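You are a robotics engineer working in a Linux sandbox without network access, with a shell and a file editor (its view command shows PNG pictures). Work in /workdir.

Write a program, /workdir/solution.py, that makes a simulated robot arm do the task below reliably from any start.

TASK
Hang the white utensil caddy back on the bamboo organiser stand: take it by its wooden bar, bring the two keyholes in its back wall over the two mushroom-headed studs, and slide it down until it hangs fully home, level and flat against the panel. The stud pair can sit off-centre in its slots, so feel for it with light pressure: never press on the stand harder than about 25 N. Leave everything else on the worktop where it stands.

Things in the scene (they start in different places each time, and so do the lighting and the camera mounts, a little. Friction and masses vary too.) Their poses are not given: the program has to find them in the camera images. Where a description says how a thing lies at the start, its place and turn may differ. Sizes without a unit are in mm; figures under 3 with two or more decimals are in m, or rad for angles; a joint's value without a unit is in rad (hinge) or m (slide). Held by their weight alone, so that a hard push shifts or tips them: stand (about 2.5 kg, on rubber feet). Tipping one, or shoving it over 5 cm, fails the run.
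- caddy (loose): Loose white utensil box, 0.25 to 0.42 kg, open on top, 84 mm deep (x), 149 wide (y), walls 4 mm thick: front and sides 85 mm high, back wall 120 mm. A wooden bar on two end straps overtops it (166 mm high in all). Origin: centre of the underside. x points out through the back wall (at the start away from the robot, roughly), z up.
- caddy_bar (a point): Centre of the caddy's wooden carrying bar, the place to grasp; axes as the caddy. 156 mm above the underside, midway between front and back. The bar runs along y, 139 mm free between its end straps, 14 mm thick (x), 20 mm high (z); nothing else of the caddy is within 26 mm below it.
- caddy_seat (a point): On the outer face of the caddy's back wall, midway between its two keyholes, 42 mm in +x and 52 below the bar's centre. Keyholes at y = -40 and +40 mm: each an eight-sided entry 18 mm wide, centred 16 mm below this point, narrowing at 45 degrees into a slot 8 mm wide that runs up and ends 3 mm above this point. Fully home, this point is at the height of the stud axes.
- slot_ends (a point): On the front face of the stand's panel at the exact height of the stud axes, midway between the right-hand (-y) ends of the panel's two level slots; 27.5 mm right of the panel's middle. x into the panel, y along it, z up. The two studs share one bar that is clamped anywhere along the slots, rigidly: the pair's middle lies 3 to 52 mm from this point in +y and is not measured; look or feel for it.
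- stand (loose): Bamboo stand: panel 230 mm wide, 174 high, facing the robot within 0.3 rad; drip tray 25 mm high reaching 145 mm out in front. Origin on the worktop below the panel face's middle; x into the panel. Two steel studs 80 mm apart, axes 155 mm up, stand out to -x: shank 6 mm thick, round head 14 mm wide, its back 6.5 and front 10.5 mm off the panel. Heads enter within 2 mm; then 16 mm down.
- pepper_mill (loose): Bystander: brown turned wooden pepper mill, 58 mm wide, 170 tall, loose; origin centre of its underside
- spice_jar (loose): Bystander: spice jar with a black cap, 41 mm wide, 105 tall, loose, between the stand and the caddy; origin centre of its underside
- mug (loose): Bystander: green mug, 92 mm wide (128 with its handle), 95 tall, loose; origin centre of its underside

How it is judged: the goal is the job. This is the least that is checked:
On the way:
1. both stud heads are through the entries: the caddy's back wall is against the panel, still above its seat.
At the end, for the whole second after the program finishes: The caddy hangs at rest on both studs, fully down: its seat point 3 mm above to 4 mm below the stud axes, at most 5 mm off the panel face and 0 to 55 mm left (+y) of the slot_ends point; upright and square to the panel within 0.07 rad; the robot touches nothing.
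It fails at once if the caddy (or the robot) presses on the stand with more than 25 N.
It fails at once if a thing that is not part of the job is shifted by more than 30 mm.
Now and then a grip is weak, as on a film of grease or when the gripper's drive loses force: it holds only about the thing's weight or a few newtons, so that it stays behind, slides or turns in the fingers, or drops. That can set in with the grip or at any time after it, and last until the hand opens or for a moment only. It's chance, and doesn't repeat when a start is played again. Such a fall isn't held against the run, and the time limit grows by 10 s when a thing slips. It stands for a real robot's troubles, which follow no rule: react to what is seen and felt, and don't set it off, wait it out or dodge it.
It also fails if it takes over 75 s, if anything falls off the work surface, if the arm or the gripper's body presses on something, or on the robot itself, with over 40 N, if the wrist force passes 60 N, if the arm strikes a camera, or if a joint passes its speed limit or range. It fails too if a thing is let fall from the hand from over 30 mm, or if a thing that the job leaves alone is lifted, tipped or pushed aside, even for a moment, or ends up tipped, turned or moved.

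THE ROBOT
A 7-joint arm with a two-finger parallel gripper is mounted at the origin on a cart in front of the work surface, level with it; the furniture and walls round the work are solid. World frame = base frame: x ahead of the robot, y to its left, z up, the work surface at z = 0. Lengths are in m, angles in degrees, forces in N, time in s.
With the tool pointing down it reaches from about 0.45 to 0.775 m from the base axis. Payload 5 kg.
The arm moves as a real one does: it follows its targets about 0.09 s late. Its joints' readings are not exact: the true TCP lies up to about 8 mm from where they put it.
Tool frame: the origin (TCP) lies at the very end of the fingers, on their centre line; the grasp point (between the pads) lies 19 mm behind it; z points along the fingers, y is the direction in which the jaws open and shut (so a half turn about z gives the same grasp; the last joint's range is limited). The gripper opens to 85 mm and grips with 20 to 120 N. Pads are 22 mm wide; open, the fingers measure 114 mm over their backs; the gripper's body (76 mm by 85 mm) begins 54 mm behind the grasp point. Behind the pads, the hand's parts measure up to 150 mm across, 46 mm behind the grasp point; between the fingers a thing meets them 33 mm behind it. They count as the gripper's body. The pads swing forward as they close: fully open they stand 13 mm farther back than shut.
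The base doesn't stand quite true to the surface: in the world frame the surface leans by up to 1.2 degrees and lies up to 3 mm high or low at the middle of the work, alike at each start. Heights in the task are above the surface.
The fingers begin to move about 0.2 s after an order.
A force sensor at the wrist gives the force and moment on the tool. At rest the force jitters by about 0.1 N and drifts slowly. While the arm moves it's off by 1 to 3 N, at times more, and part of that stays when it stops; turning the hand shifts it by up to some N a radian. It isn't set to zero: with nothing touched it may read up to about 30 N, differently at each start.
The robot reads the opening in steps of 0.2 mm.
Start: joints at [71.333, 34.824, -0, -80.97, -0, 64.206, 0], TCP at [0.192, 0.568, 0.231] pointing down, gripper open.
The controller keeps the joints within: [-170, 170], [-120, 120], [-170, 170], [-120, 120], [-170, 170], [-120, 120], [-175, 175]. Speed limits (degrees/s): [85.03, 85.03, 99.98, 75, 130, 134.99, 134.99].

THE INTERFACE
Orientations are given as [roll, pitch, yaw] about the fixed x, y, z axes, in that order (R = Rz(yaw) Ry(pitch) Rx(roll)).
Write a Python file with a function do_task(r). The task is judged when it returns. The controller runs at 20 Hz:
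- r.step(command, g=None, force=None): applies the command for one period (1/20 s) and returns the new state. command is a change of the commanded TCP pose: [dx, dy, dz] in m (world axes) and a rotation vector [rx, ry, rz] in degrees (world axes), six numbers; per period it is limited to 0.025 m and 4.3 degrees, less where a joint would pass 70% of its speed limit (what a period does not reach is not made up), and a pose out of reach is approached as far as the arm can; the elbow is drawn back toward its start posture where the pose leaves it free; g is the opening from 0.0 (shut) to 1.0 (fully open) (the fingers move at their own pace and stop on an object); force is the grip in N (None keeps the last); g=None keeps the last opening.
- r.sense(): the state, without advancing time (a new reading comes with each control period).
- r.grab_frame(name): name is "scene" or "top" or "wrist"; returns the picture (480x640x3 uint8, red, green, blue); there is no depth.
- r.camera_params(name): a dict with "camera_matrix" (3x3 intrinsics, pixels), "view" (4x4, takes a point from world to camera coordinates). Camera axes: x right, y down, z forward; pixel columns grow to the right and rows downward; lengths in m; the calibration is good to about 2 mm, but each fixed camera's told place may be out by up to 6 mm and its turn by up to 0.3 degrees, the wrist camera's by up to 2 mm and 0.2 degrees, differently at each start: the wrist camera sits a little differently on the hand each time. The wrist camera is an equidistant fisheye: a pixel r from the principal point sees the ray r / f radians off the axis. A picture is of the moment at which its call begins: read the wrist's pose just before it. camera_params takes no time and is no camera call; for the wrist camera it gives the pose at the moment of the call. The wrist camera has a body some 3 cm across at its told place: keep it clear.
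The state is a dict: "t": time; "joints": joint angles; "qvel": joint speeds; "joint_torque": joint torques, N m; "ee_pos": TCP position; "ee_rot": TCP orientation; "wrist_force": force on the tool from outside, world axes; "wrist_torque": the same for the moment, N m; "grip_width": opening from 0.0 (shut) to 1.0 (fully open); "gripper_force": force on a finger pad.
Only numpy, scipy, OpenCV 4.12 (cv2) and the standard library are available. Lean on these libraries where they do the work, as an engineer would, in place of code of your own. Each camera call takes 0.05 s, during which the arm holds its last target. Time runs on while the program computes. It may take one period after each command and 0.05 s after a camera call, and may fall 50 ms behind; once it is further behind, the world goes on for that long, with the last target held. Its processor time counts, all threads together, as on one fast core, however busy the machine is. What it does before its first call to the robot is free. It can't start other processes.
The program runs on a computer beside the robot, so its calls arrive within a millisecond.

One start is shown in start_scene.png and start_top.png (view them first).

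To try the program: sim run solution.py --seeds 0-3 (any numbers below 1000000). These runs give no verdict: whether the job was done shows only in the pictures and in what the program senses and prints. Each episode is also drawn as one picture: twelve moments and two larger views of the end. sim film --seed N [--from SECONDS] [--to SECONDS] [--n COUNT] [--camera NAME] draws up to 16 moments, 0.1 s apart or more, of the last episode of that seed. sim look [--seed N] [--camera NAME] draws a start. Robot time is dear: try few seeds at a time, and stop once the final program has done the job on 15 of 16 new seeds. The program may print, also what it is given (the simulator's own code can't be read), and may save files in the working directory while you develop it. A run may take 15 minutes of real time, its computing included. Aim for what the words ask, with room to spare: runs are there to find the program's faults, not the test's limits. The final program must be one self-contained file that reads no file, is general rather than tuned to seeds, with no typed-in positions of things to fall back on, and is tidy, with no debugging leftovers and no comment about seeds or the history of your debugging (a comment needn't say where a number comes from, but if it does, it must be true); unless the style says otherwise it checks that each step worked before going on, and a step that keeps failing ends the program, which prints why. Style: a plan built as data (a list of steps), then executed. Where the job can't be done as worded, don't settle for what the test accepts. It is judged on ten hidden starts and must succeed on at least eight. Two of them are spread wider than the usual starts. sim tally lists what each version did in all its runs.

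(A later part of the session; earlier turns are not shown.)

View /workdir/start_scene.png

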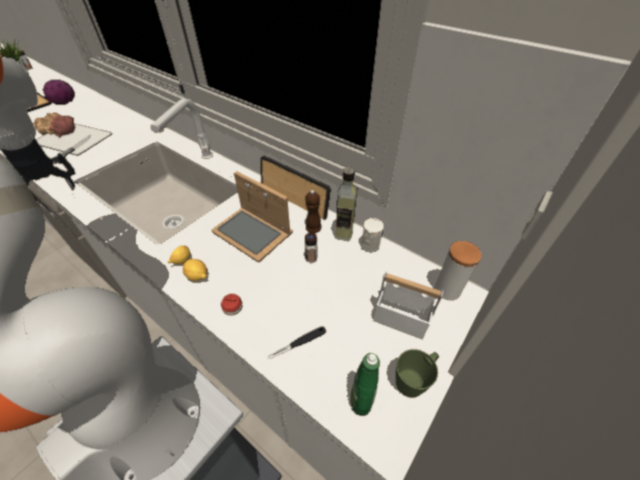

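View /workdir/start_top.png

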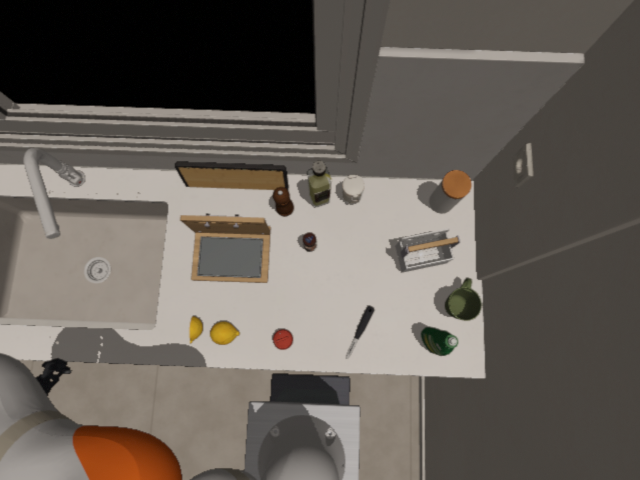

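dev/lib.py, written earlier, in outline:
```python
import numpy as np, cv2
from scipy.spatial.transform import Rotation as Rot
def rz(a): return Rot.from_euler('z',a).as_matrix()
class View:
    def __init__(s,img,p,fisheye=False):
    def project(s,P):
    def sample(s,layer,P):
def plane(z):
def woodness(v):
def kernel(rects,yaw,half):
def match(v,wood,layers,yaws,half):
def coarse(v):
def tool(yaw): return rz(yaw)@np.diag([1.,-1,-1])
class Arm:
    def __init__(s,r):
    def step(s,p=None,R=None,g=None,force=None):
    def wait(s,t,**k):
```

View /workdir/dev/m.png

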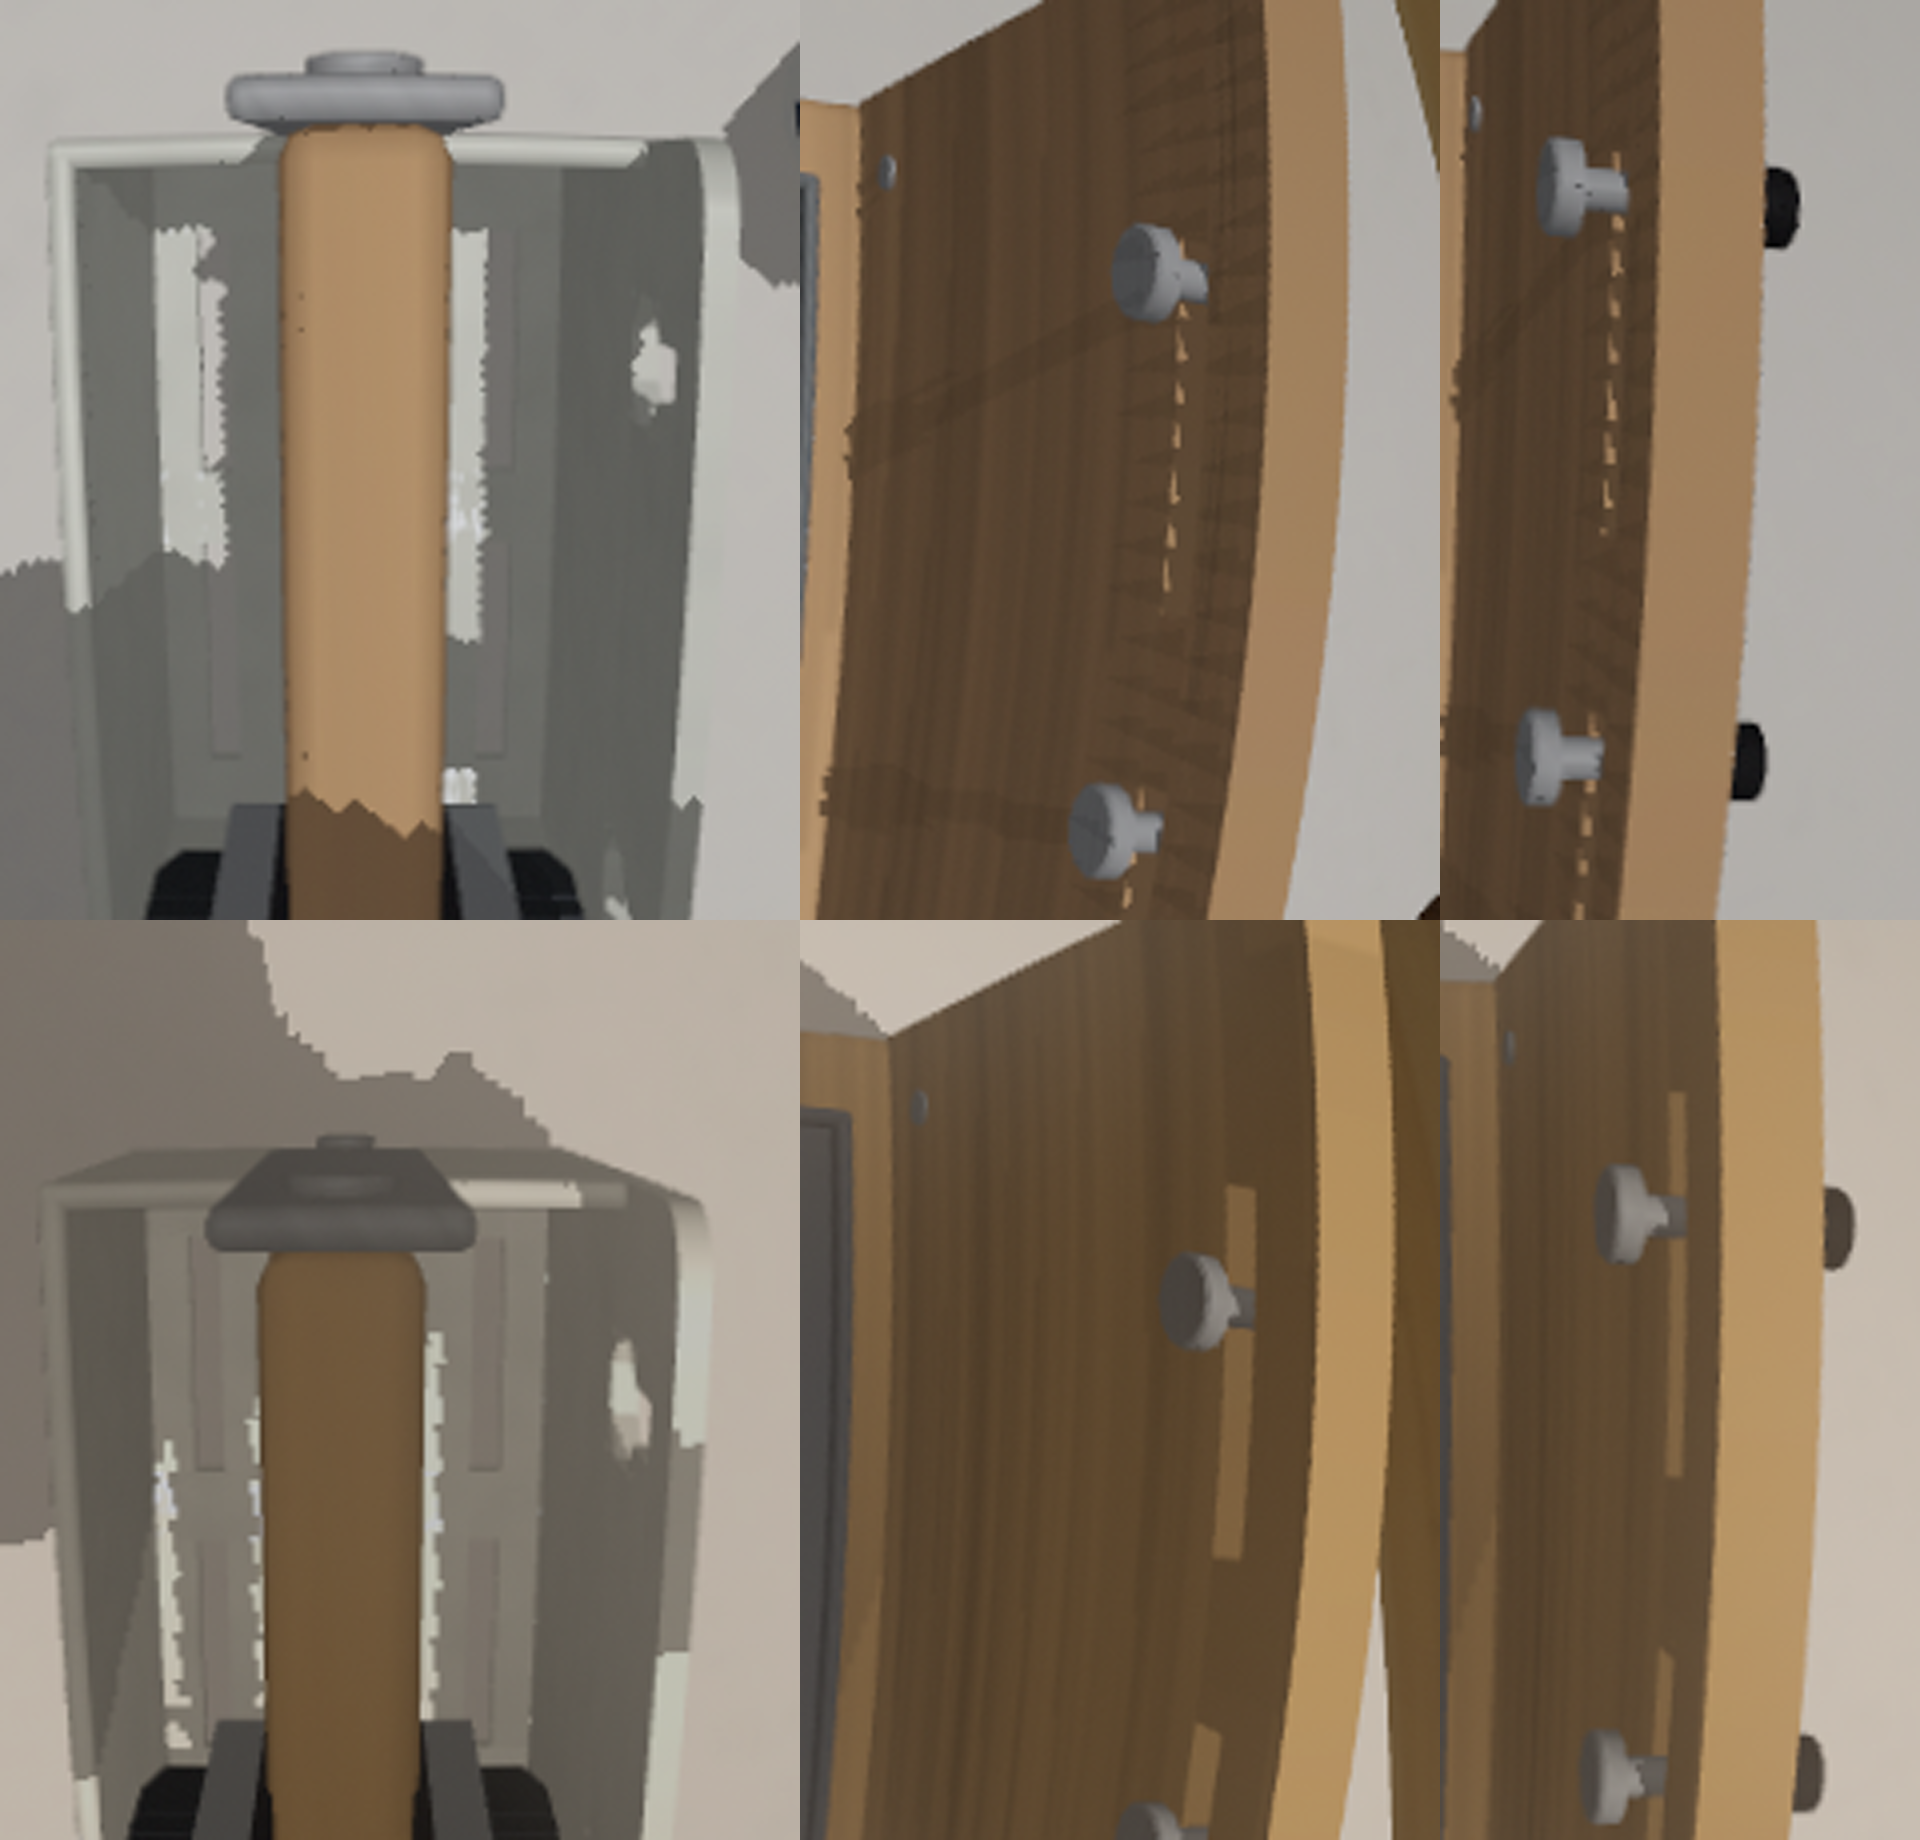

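```bash
cd /workdir; cat > dev/fit.py <<'E'
import sys; sys.path.insert(0,'/workdir/dev')
from lib import *
from scipy.optimize import least_squares
from collections import namedtuple
class Pose(namedtuple('Pose','R p')):
    def __call__(s,q): return np.asarray(q)@s.R.T+s.p
    def __matmul__(s,o): return Pose(s.R@o.R,s(o.p))
    def inv(s): return Pose(s.R.T,-s.R.T@s.p)
    def nudged(s,d,about): 
        R=Rot.from_rotvec(d[3:6]).as_matrix(); return s@Pose(R,about+d[:3]-R@about)
WOOD_IN,WOOD_OUT,SHADE=0,1,2
def line(a,b,out,cue,n,rad=0.,slides=0):
    a,b=np.array(a,float),np.array(b,float); P=np.linspace(a,b,n)*1e-3; t=(b-a)/np.linalg.norm(b-a)
    return np.c_[P,np.tile(np.r_[t,out,cue,rad*1e-3,slides],(n,1))]
def stand_edges(eye,offset):
    E=[line((-145,-100,25),(-145,100,25),(-1,0,0),WOOD_IN,20),
       line((0,-95,174),(0,95,174),(-1,0,0),SHADE,24),
       line((12,-95,174),(12,95,174),(1,0,0),WOOD_IN,16)]
    for s in(-1,1):
        E+=[line((-135,115*s,25),(-10,115*s,25),(0,s,0),WOOD_IN,12),line((0,115*s,35),(0,115*s,155),(0,s,0),WOOD_IN,12)]
    if offset is not None:
        a=np.linspace(0,2*np.pi,32,endpoint=False); u=np.c_[0*a,np.cos(a),np.sin(a)]; t=np.c_[0*a,-np.sin(a),np.cos(a)]
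        for s in(-1,1):
            c=np.array([-.0085,offset+.04*s,.155]); look=(eye-c)*[0,1,1]; facing=u@look/np.linalg.norm(look)
            P=c+.006*u; P[:,0]+=np.where(facing>0,.001,-.001)
            E.append(np.c_[P,t,u,np.tile([WOOD_OUT,.001,1],(32,1))][facing<.6])
    return np.vstack(E)
def caddy_edges(eye,offset):
    E=[]
    for s in(-1,1):
        z=163 if s*eye[0]<.004 else 149
        E+=[line((4*s,-62,z),(4*s,62,z),(s,0,0),WOOD_IN,24,3),line((-3,66.5*s,163),(3,66.5*s,163),(0,s,0),WOOD_IN,8,3)]
    E+=[line((38,-62,120),(38,62,120),(-1,0,0),SHADE,16),line((42,-62,120),(42,62,120),(1,0,0),SHADE,16),
        line((-40,-66,83),(-40,66,83),(-1,0,0),SHADE,16,2),line((-40,-66,83),(-40,66,83),(1,0,0),SHADE,16,2)]
    for s in(-1,1):
        for x0,x1 in((-36,-20),(20,34)):
            E+=[line((x0,72.5*s,83),(x1,72.5*s,83),(0,-s,0),SHADE,4,2),line((x0,72.5*s,83),(x1,72.5*s,83),(0,s,0),SHADE,4,2)]
    return np.vstack(E)
def prep(v):
    L=np.log(cv2.GaussianBlur(v.img.astype(np.float32),(0,0),.7)+8)
    c=L[...,0]-L[...,2]; g=L[...,1]
    bright=g[:300:4,::4]>np.median(g[:300:4,::4]); white=np.percentile(c[:300:4,::4][bright],30)
    v.layers=np.dstack([np.clip(c-white,0,.6),g]).astype(np.float32); v.level=np.median(g[:300:4,::4]); return v
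def seek(v,pose,E,reach):
    P=pose(E[:,:3]); uv=v.project(P)
    t=v.project(P+1e-4*E[:,3:6]@pose.R.T)-uv; o=v.project(P+1e-4*E[:,6:9]@pose.R.T)-uv
    n=np.c_[-t[:,1],t[:,0]]/np.linalg.norm(t,axis=1)[:,None]; n*=np.sign((n*o).sum(1))[:,None]
    bulge=E[:,10]*v.K[0,0]/np.linalg.norm(P-v.eye,axis=1)
    s=np.arange(-reach-1.5,reach+1.6,.5); q=((uv+n*bulge[:,None])[:,None]+s[:,None]*n[:,None]).astype(np.float32)
    pr=cv2.remap(v.layers,q[...,0],q[...,1],cv2.INTER_LINEAR,borderMode=cv2.BORDER_REPLICATE)
    d=pr[:,4:]-pr[:,:-4]; s=s[2:-2]; cue=E[:,9:10]
    g=np.where(cue==SHADE,np.abs(d[...,1]),np.where(cue==WOOD_IN,-d[...,0],d[...,0]))
    peak=(g[:,1:-1]>=g[:,:-2])&(g[:,1:-1]>g[:,2:])
    k=(np.where(peak,np.minimum(g[:,1:-1],.25),0)*np.exp(-.7*(s[1:-1]/reach)**2)).argmax(1)+1; i=np.arange(len(E))
    a,b,c=g[i,k-1],g[i,k],g[i,k+1]; at=s[k]+.25*(a-c)/np.minimum(a-2*b+c,-1e-6)
    dark=cv2.erode(pr[...,1],np.ones((1,9)))[i,k+2]<v.level-1.3
    seen=(uv>3).all(1)&(uv<[636,400]).all(1)
    ok=seen&peak[i,k-1]&(b>np.where(cue[:,0]==SHADE,.04,.08))&~dark
    return E[ok],n[ok],(uv+n*at[:,None])[ok]
def fit(views,model,pose,offset,about,sigma,reaches,dbg=None):
    d=np.zeros(7); sigma=np.array(sigma); about=np.array(about)
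    for reach in reaches:
        now=pose.nudged(d,about); off=None if offset is None else offset+d[6]
        M=[seek(v,now,model(now.inv()(v.eye),off),reach) for v in views]; d0=d[6]
        def res(x):
            T=pose.nudged(x,about)
            return np.concatenate([((v.project(T(E[:,:3]+np.outer(E[:,11],[0,x[6]-d0,0])))-uv)*n).sum(1) for v,(E,n,uv) in zip(views,M)])
        sc=max(.35,reach/8)
        for _ in range(4):
            e=res(d); J=np.stack([(res(d+h)-e)/1e-6 for h in np.eye(7)*1e-6],1)
            w=1/(1+(e/(sc if _ else 3*sc))**2)
            d=d-np.linalg.solve(J.T@(w[:,None]*J)+np.diag(sigma**-2.),J.T@(w*e)+d/sigma**2)
    e=res(d); 
    if dbg is not None: dbg[:]=[M,e]
    return pose.nudged(d,about),None if offset is None else offset+d[6],int((np.abs(e)<.7).sum())
def stud_offset(views,pose):
    o=np.arange(-.03,.0301,.001); a=np.linspace(0,2*np.pi,16,endpoint=False); ring=np.c_[0*a,np.cos(a),np.sin(a)]
    c=np.array([[[-.0085,y+s,.155] for s in(-.04,.04)] for y in o])
    disc=(c[:,:,None]+.0045*ring).reshape(len(o),-1,3)
    w=sum(v.sample(v.layers,pose(disc))[...,0].mean(1) for v in views)
    return o[cv2.blur(w,(1,5)).argmin()]
def draw(views,model,pose,off,k=3):
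    o=[]
    for v in views:
        im=cv2.resize(v.img[...,::-1],None,fx=k,fy=k,interpolation=cv2.INTER_CUBIC)
        E=model(pose.inv()(v.eye),off); E2,n,uv=seek(v,pose,E,2); P=pose(E2[:,:3]); e=((v.project(P)-uv)*n).sum(1)
        bl=E2[:,10]*v.K[0,0]/np.linalg.norm(P-v.eye,axis=1)
        for q in v.project(pose(E[:,:3])): cv2.circle(im,tuple(((q+.5)*k-.5).round().astype(int)),1,(255,0,0),-1)
        for q,ee in zip(uv+n*bl[:,None],e): cv2.circle(im,tuple(((q+.5)*k-.5).round().astype(int)),2,(0,255,0) if abs(ee)<.7 else (0,0,255),-1)
        o.append(im[:400*k,200*k:620*k])
    return np.hstack(o)
def show(T,q): return str(np.round(T(q)*1e3,1))+str(np.round(Rot.from_matrix(T.R).as_euler('xyz',degrees=True),2))
if __name__=='__main__':
    import pickle,time
    for f in ['23452','27982']:
        rec,log,st,b=pickle.load(open('dev/run_%s.pkl'%f,'rb'))
        V={r[0]:prep(View(r[1],r[2],True)) for r in rec}
        S0=Pose(rz(st[3]),np.array([st[1],st[2],0])); C0=Pose(rz(b[3]),np.array([b[1],b[2],0]))
        sg=[.02,.02,.01,.03,.03,.1,.01]; ab=[0,0,.155]
        for names in (['stand0'],['stand1'],['stand2'],['hover'],['hover2'],['stand0','stand1','stand2'],['stand0','stand1']):
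            vs=[V[n] for n in names]; t=time.process_time(); dbg=[]
            S,_,n=fit(vs,stand_edges,S0 if names[0][0]=='s' else S,None,ab,sg,(24,12,6,3)); o=stud_offset(vs,S)
            S,o,n=fit(vs,stand_edges,S,o,ab,sg,(5,3,2),dbg)
            print(names,show(S,[0,o,.155]),round(o*1e3,1),n,round(time.process_time()-t,2))
        E=np.vstack([m[0] for m in dbg[0]]); e=dbg[1]
        key=np.round(np.c_[E[:,6:9],E[:,9],E[:,11],E[:,2]>.17,abs(E[:,5])],1); key[E[:,11]==1,:3]=0; key[E[:,11]==1,6]=0
        for kk in np.unique(key,axis=0): m=(key==kk).all(1); print('   ',kk,m.sum(),np.round(np.percentile(e[m],[15,50,85]),2))
        a=draw(vs,stand_edges,S,o,2)
        ab=[0,0,.156]
        for names in (['caddy0'],['caddy1'],['caddy0','caddy1','pre'],['pre'],['grip'],['caddy0','caddy1']):
            vs=[V[n] for n in names]
            C,_,n=fit(vs,lambda e,o:caddy_edges(e,o)[caddy_edges(e,o)[:,9]==0],C0,None,ab,sg,(30,15,6))
            C,_,n=fit(vs,caddy_edges,C,None,ab,sg,(4,3,2),dbg)
            print(names,show(C,ab),n)
        E=np.vstack([m[0] for m in dbg[0]]); e=dbg[1]
        key=np.round(np.c_[E[:,6:9],E[:,9],E[:,2]*1e3],1)
        for kk in np.unique(key,axis=0): m=(key==kk).all(1); print('   ',kk,m.sum(),np.round(np.percentile(e[m],[15,50,85]),2))
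        cv2.imwrite('dev/f%s.png'%f,np.vstack([a,draw(vs,caddy_edges,C,None,2)]))
E
OMP_NUM_THREADS=1 python3 dev/fit.py
```

View /workdir/dev/f27982.png

```text
['stand0'] [561.7 215.4 155.1][  0.38  -0.16 -16.9 ] 21.3 98 0.02
['stand1'] [565.5 216.7 141.1][  0.06   1.69 -16.82] 21.5 79 0.01
['stand2'] [561.9 215.5 155.4][ -0.39  -0.25 -16.9 ] 21.6 71 0.01
['hover'] [561.9 215.6 155.1][ -0.15  -0.53 -16.82] 20.8 85 0.01
['hover2'] [561.9 215.5 154.8][ -0.14  -0.56 -16.8 ] 20.6 83 0.01
['stand0', 'stand1', 'stand2'] [561.6 215.6 155.5][ -0.23  -0.35 -16.89] 21.6 217 0.03
['stand0', 'stand1'] [561.7 215.6 155.1][ -0.07  -0.23 -16.86] 21.8 162 0.02
    [-1.  0.  0.  0.  0.  0.  0.] 40 [-0.14  0.79  1.78]
    [-1.  0.  0.  2.  0.  1.  0.] 48 [-0.44  0.02  0.51]
    [ 0. -1.  0.  0.  0.  0.  1.] 16 [-0.    0.41  0.75]
    [0. 0. 0. 1. 1. 0. 0.] 92 [-0.76 -0.23  0.27]
    [0. 1. 0. 0. 0. 0. 0.] 24 [0.33 1.06 1.53]
    [0. 1. 0. 0. 0. 0. 1.] 20 [-1.75 -1.26 -0.66]
    [1. 0. 0. 0. 0. 1. 0.] 7 [-2.09 -1.96 -1.36]
['caddy0'] [600.4 -78.4 151.7][-0.13 -0.29 39.55] 95
['caddy1'] [599.9 -79.2 150. ][-2.05 -0.53 39.94] 104
['caddy0', 'caddy1', 'pre'] [600.  -79.  153.3][ 0.9  -0.1  39.86] 268
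['pre'] [600.1 -79.  153.6][-9.000e-02 -3.000e-02  3.991e+01] 82
['grip'] [603.6 -76.3 154.2][-0.1   0.35 40.05] 74
['caddy0', 'caddy1'] [599.9 -79.  153.6][ 1.03 -0.15 39.9 ] 189
    [ -1.   0.   0.   0. 149.] 24 [0.64 0.74 0.88]
    [ -1.   0.   0.   0. 163.] 24 [-0.09 -0.    0.13]
    [-1.  0.  0.  2. 83.] 25 [0.9  1.2  1.74]
    [ -1.   0.   0.   2. 120.] 32 [-0.36 -0.03  0.13]
    [  0.  -1.   0.   0. 163.] 11 [0.45 0.48 0.5 ]
    [ 0. -1.  0.  2. 83.] 10 [-0.31 -0.11  0.11]
    [  0.   1.   0.   0. 163.] 16 [-0.08  0.03  0.36]
    [ 0.  1.  0.  2. 83.] 8 [-0.11  0.07  0.09]
    [  1.   0.   0.   0. 149.] 24 [-0.03  0.07  0.25]
    [  1.   0.   0.   0. 163.] 21 [-0.05  0.07  0.32]
    [ 1.  0.  0.  2. 83.] 27 [-0.2   0.19  0.6 ]
    [  1.   0.   0.   2. 120.] 10 [-0.5   0.12  0.33]
['stand0'] [621.  264.9 155.1][  0.39   0.08 -15.27] 9.4 107 0.02
['stand1'] [624.8 265.3 141.6][  0.52   1.84 -15.29] 10.2 77 0.01
['stand2'] [620.8 265.1 156. ][  0.15  -0.12 -15.34] 11.2 84 0.01
['hover'] [620.6 265.5 156.2][ -0.18  -0.53 -15.43] 9.1 81 0.01
['hover2'] [620.7 265.6 156.2][  0.02  -0.75 -15.21] 9.3 93 0.01
['stand0', 'stand1', 'stand2'] [620.7 265.2 155.9][ -0.03  -0.19 -15.13] 9.7 220 0.03
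['stand0', 'stand1'] [620.7 265.2 155.6][  0.54  -0.14 -15.13] 10.0 177 0.03
    [-1.  0.  0.  0.  0.  0.  0.] 39 [-0.45  0.3   1.99]
    [-1.  0.  0.  2.  0.  1.  0.] 43 [-0.18  0.01  0.12]
    [ 0. -1.  0.  0.  0.  0.  1.] 23 [-0.1   0.25  0.52]
    [0. 0. 0. 1. 1. 0. 0.] 88 [-0.59 -0.11  0.25]
    [0. 1. 0. 0. 0. 0. 0.] 15 [1.89 2.13 2.7 ]
    [0. 1. 0. 0. 0. 0. 1.] 22 [-0.71  0.02  0.17]
    [1. 0. 0. 0. 0. 1. 0.] 3 [-2.34 -2.28 -2.09]
['caddy0'] [ 583.  -185.7  149.7][ 0.35  0.32 -9.09] 107
['caddy1'] [ 582.5 -185.7  150.5][ 0.37  0.33 -9.02] 110
['caddy0', 'caddy1', 'pre'] [ 582.6 -185.7  150.6][ 0.5   0.27 -9.03] 291
['pre'] [ 584.2 -176.1  151.7][ 0.27  0.35 -8.93] 60
['grip'] [ 582.  -176.5  152.1][ 0.32  0.34 -8.66] 53
['caddy0', 'caddy1'] [ 582.6 -185.6  150.6][ 0.42  0.23 -9.01] 216
    [ -1.   0.   0.   0. 149.] 24 [0.49 0.62 0.82]
    [ -1.   0.   0.   0. 163.] 24 [-0.15 -0.01  0.39]
    [-1.  0.  0.  2. 83.] 31 [0.23 0.52 1.07]
    [ -1.   0.   0.   2. 120.] 32 [-0.34 -0.22 -0.04]
    [  0.  -1.   0.   0. 163.] 8 [0.02 0.03 0.04]
    [ 0. -1.  0.  2. 83.] 19 [-0.26  0.02  0.54]
    [  0.   1.   0.   0. 163.] 16 [-0.13 -0.03  0.07]
    [ 0.  1.  0.  2. 83.] 11 [0.05 0.45 1.86]
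    [  1.   0.   0.   0. 163.] 43 [-0.08  0.11  0.91]
    [ 1.  0.  0.  2. 83.] 31 [0.08 0.36 1.08]
    [  1.   0.   0.   2. 120.] 22 [-0.28 -0.1   0.06]
```

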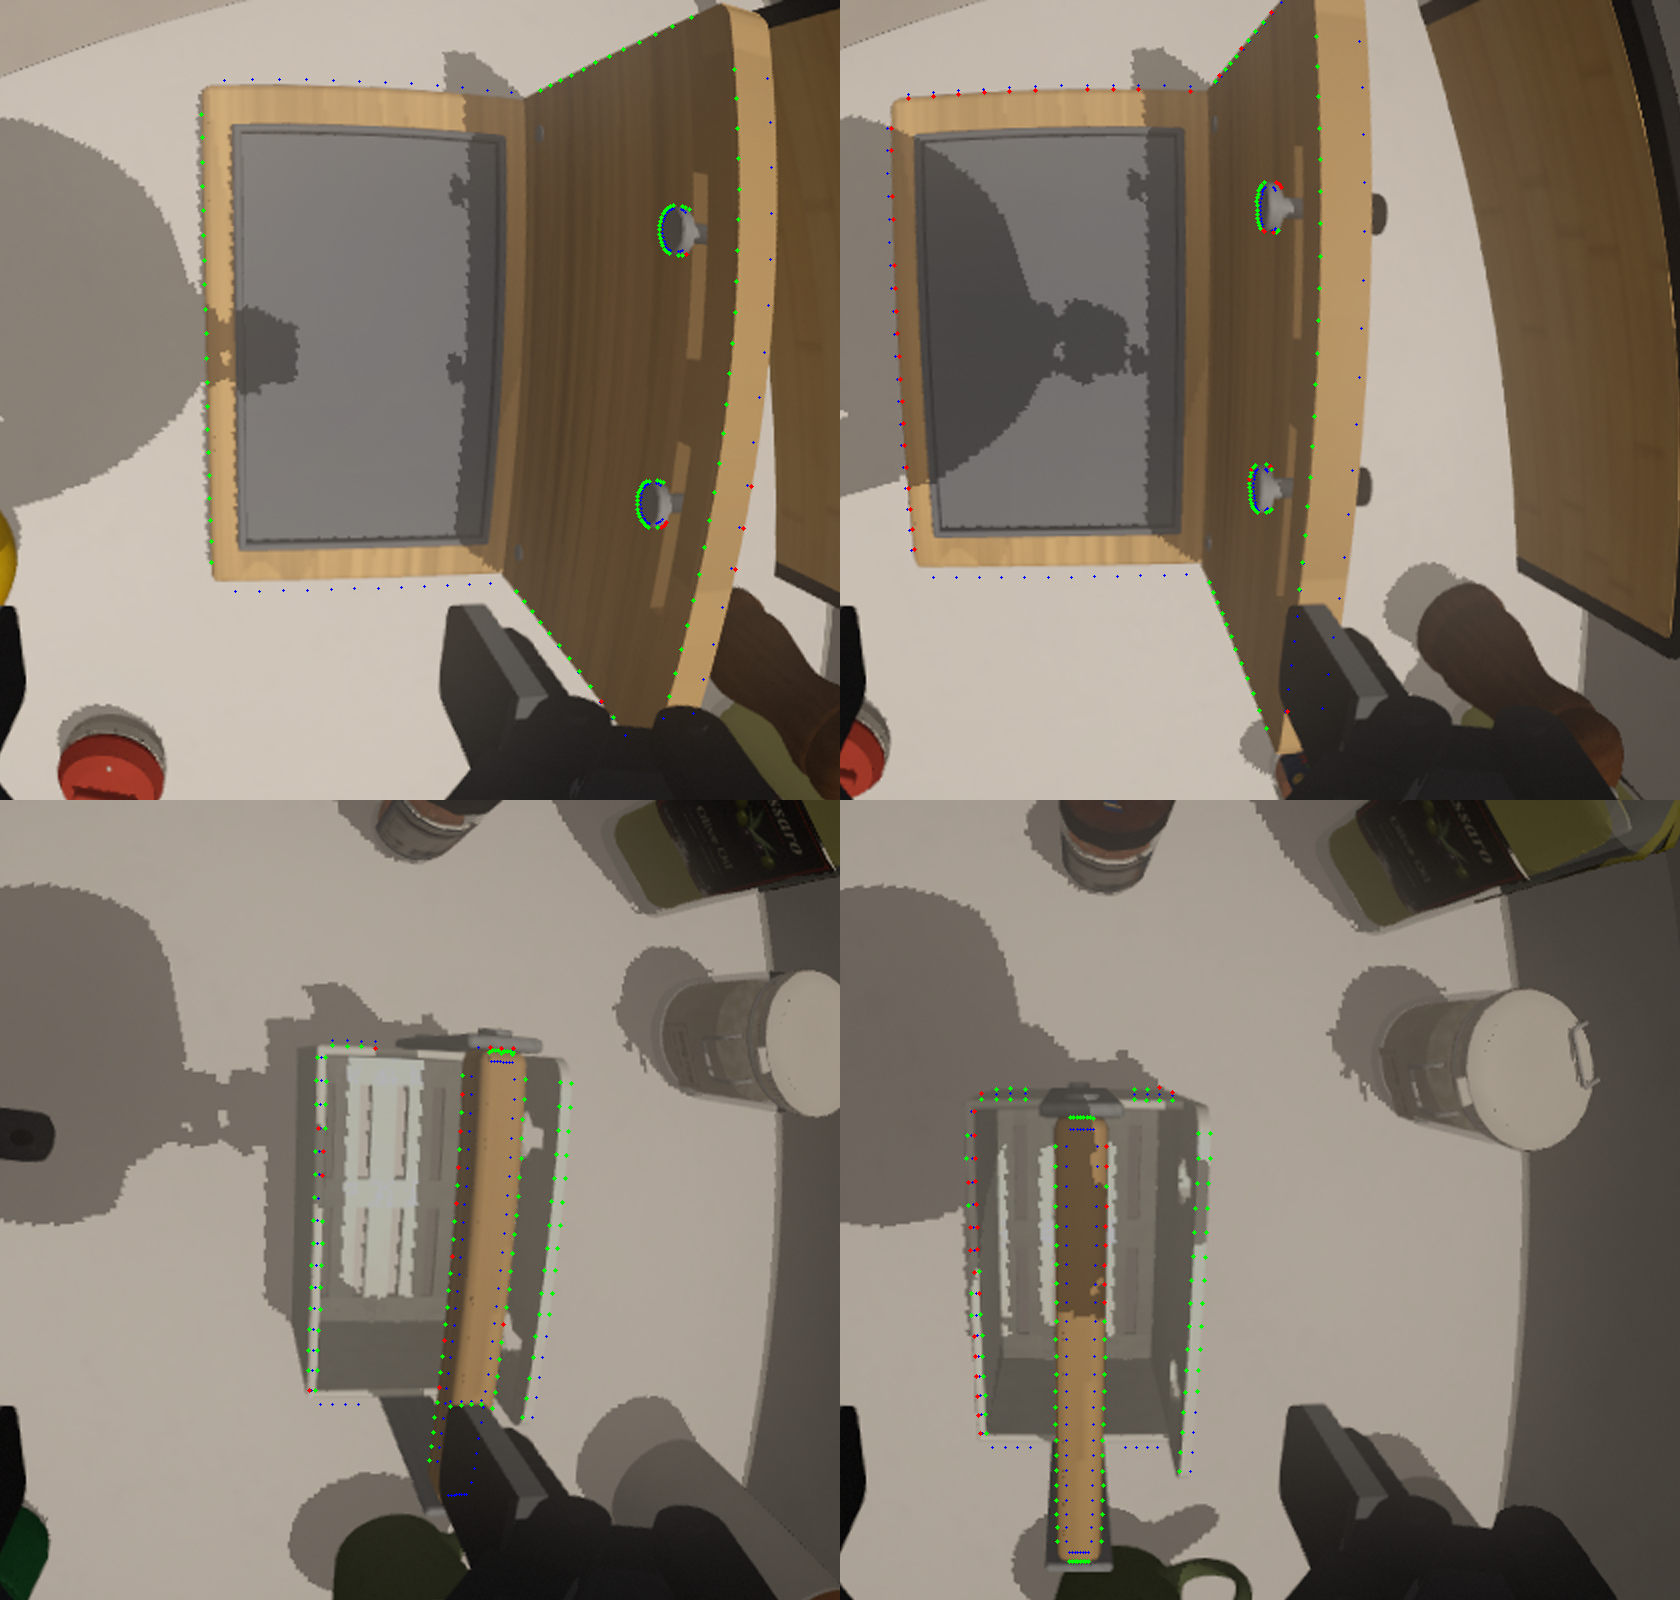

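```bash
cd /workdir; cat > dev/cal.py <<'E'
from fit import *
import pickle
def smodel(g):
  def m(eye,offset):
    E=[line((g['fx'],-100,g['tz']),(g['fx'],100,g['tz']),(-1,0,0),WOOD_IN,20),
       line((0,-90,g['pz']),(0,90,g['pz']),(-1,0,0),SHADE,24),
       line((g['th'],-90,g['pz']),(g['th'],90,g['pz']),(1,0,0),WOOD_IN,16)]
    for s in(-1,1):
        E+=[line((-135,g['ty']*s,g['tz']),(-10,g['ty']*s,g['tz']),(0,s,0),WOOD_IN,12),line((0,g['py']*s,35),(0,g['py']*s,155),(0,s,0),WOOD_IN,12)]
    a=np.linspace(0,2*np.pi,32,endpoint=False); u=np.c_[0*a,np.cos(a),np.sin(a)]; t=np.c_[0*a,-np.sin(a),np.cos(a)]
    for s in(-1,1):
        c=np.array([-.0085,offset+.04*s,.155]); look=(eye-c)*[0,1,1]; facing=u@look/np.linalg.norm(look)
        P=c+(.007-g['sr']*1e-3)*u; P[:,0]+=np.where(facing>0,1,-1)*(.002-g['sr']*1e-3)
        E.append(np.c_[P,t,u,np.tile([WOOD_OUT,g['sr']*1e-3+g['sb']*1e-3,1],(32,1))][facing<.6])
    return np.vstack(E)
  return m
def cmodel(g):
  def m(eye,offset):
    E=[];r=g['r']
    for s in(-1,1):
        z=166-r if s*eye[0]<.004 else 146+r
        E+=[line(((7-r)*s,-60,z),((7-r)*s,60,z),(s,0,0),WOOD_IN,24,r+g['b']),line((-2,(g['L']-r)*s,166-r),(2,(g['L']-r)*s,166-r),(0,s,0),WOOD_IN,8,r)]
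    E+=[line((g['bi'],-60,g['bz']),(g['bi'],60,g['bz']),(-1,0,0),SHADE,16),line((g['bo'],-60,g['bz']),(g['bo'],60,g['bz']),(1,0,0),SHADE,16),
        line((g['fo'],-60,g['fz']),(g['fo'],60,g['fz']),(-1,0,0),SHADE,16),line((g['fi'],-60,g['fz']),(g['fi'],60,g['fz']),(1,0,0),SHADE,16)]
    for s in(-1,1):
        for x0,x1 in((-36,-20),(20,32)):
            E+=[line((x0,g['si']*s,g['fz']),(x1,g['si']*s,g['fz']),(0,-s,0),SHADE,4),line((x0,g['so']*s,g['fz']),(x1,g['so']*s,g['fz']),(0,s,0),SHADE,4)]
    return np.vstack(E)
  return m
def calib(mk,g,sets,ab,free,fscale=True):
    for reach in (6,4,3,2,2):
        data=[]
        for vs,T,o in sets:
            for v in vs:
                E=mk(g)(T.inv()(v.eye),o); E=np.c_[E,np.arange(len(E))]; E2,n,uv=seek(v,T,E,reach)
                uv=uv+n*(E2[:,10]*v.K[0,0]/np.linalg.norm(T(E2[:,:3])-v.eye,axis=1))[:,None]
                data.append((v,T.inv()(v.eye),E2[:,12].astype(int),n,uv))
        def res(x):
            gg=dict(g); gg.update({k:g[k]+x[i] for i,k in enumerate(free)}); out=[];j=0
            for i,(vs,T,o) in enumerate(sets):
                d=x[len(free)+7*i:][:7]*1e-3; T2=T.nudged(d,np.array(ab))
                for v in vs:
                    _,eye,idx,n,uv=data[j]; j+=1; E=mk(gg)(eye,o)[idx]; P=T2(E[:,:3]+np.outer(E[:,11],[0,d[6],0]))
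                    q=(v.project(P)-v.K[:2,2])*(1+gg['f']*1e-2)+v.K[:2,2]
                    out.append(((q-uv)*n).sum(1)+E[:,10]*v.K[0,0]/np.linalg.norm(P-v.eye,axis=1))
            return np.concatenate(out+[x*.02])
        r=least_squares(res,np.zeros(len(free)+7*len(sets)),loss='cauchy',f_scale=.3,max_nfev=25); x=r.x
        g.update({k:g[k]+x[i] for i,k in enumerate(free)})
        sets=[(vs,T.nudged(x[len(free)+7*i:][:7]*1e-3,np.array(ab)),o+x[len(free)+7*i+6]*1e-3) for i,(vs,T,o) in enumerate(sets)]
    print({k:round(float(v),2) for k,v in g.items()},np.percentile(abs(r.fun),[50,80,90]))
    for vs,T,o in sets: print(show(T,np.array(ab)+[0,o,0]))
    return sets
SS=[];CS=[]
for f in ['23452','27982']:
    rec,log,st,b=pickle.load(open('run_%s.pkl'%f,'rb'))
    V={r[0]:prep(View(r[1],r[2],True)) for r in rec}
    S0=Pose(rz(st[3]),np.array([st[1],st[2],0])); C0=Pose(rz(b[3]),np.array([b[1],b[2],0]))
    sg=[.02,.02,.01,.03,.03,.1,.01]; ab=[0,0,.155]
    vs=[V[n] for n in ['stand0','stand1','stand2']]
    S,_,n=fit(vs,stand_edges,S0,None,ab,sg,(24,12,6,3)); o=stud_offset(vs,S); S,o,n=fit(vs,stand_edges,S,o,ab,sg,(5,3,2))
    SS.append((vs+[V['hover'],V['hover2']],S,o))
    vs=[V[n] for n in ['caddy0','caddy1']]
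    C,_,n=fit(vs,lambda e,o:caddy_edges(e,o)[caddy_edges(e,o)[:,9]==0],C0,None,ab,sg,(30,15,6,3))
    CS.append((vs+[V['pre']],C,0))
for fr in ([],['f']):
  calib(smodel,dict(fx=-145,tz=20,ty=114,py=115,pz=174,th=14,sr=1,sb=0,f=0),SS,[0,0,.155],'fx tz ty py pz th sr sb'.split()+fr)
  calib(cmodel,dict(r=3,b=0,L=69.5,bi=38,bo=42,bz=120,fo=-42,fi=-38,fz=84,si=65.5,so=69.5,f=0),CS,[0,0,.156],'r b L bi bz fo fi fz si so'.split()+fr)
E
cd dev; OMP_NUM_THREADS=1 python3 cal.py
```

```text
{'fx': -144.46, 'tz': 14.7, 'ty': 114.27, 'py': 114.38, 'pz': 173.24, 'th': 13.97, 'sr': 1.35, 'sb': 0.32, 'f': 0.0} [0.16632744 0.43318392 0.71211591]
[561.7 215.7 155.9][  0.39   0.27 -16.9 ]
[620.7 265.4 156.4][  0.31   0.23 -15.31]
{'r': 3.48, 'b': -0.1, 'L': 69.24, 'bi': 37.8, 'bo': 42.0, 'bz': 119.91, 'fo': -38.14, 'fi': -38.14, 'fz': 83.75, 'si': 66.34, 'so': 69.35, 'f': 0.0} [0.20140152 0.42521608 0.61330214]
[599.9 -78.8 153.7][ 0.57 -0.26 39.83]
[ 582.7 -185.4  151.2][ 0.87  0.39 -8.91]
{'fx': -144.39, 'tz': 15.11, 'ty': 114.28, 'py': 114.28, 'pz': 173.28, 'th': 13.95, 'sr': 1.2, 'sb': 0.26, 'f': -0.37} [0.16507692 0.40186041 0.70484715]
[561.7 216.  156.7][  0.38   0.27 -16.91]
[620.7 265.7 157.2][  0.31   0.24 -15.31]
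{'r': 3.55, 'b': -0.08, 'L': 69.29, 'bi': 37.84, 'bo': 42.0, 'bz': 119.94, 'fo': -38.07, 'fi': -38.07, 'fz': 83.71, 'si': 66.35, 'so': 69.34, 'f': 0.12} [0.19123032 0.4311337  0.65548332]
[599.9 -78.9 153.4][ 0.58 -0.2  39.85]
[ 582.6 -185.5  151. ][ 0.87  0.45 -8.91]
```

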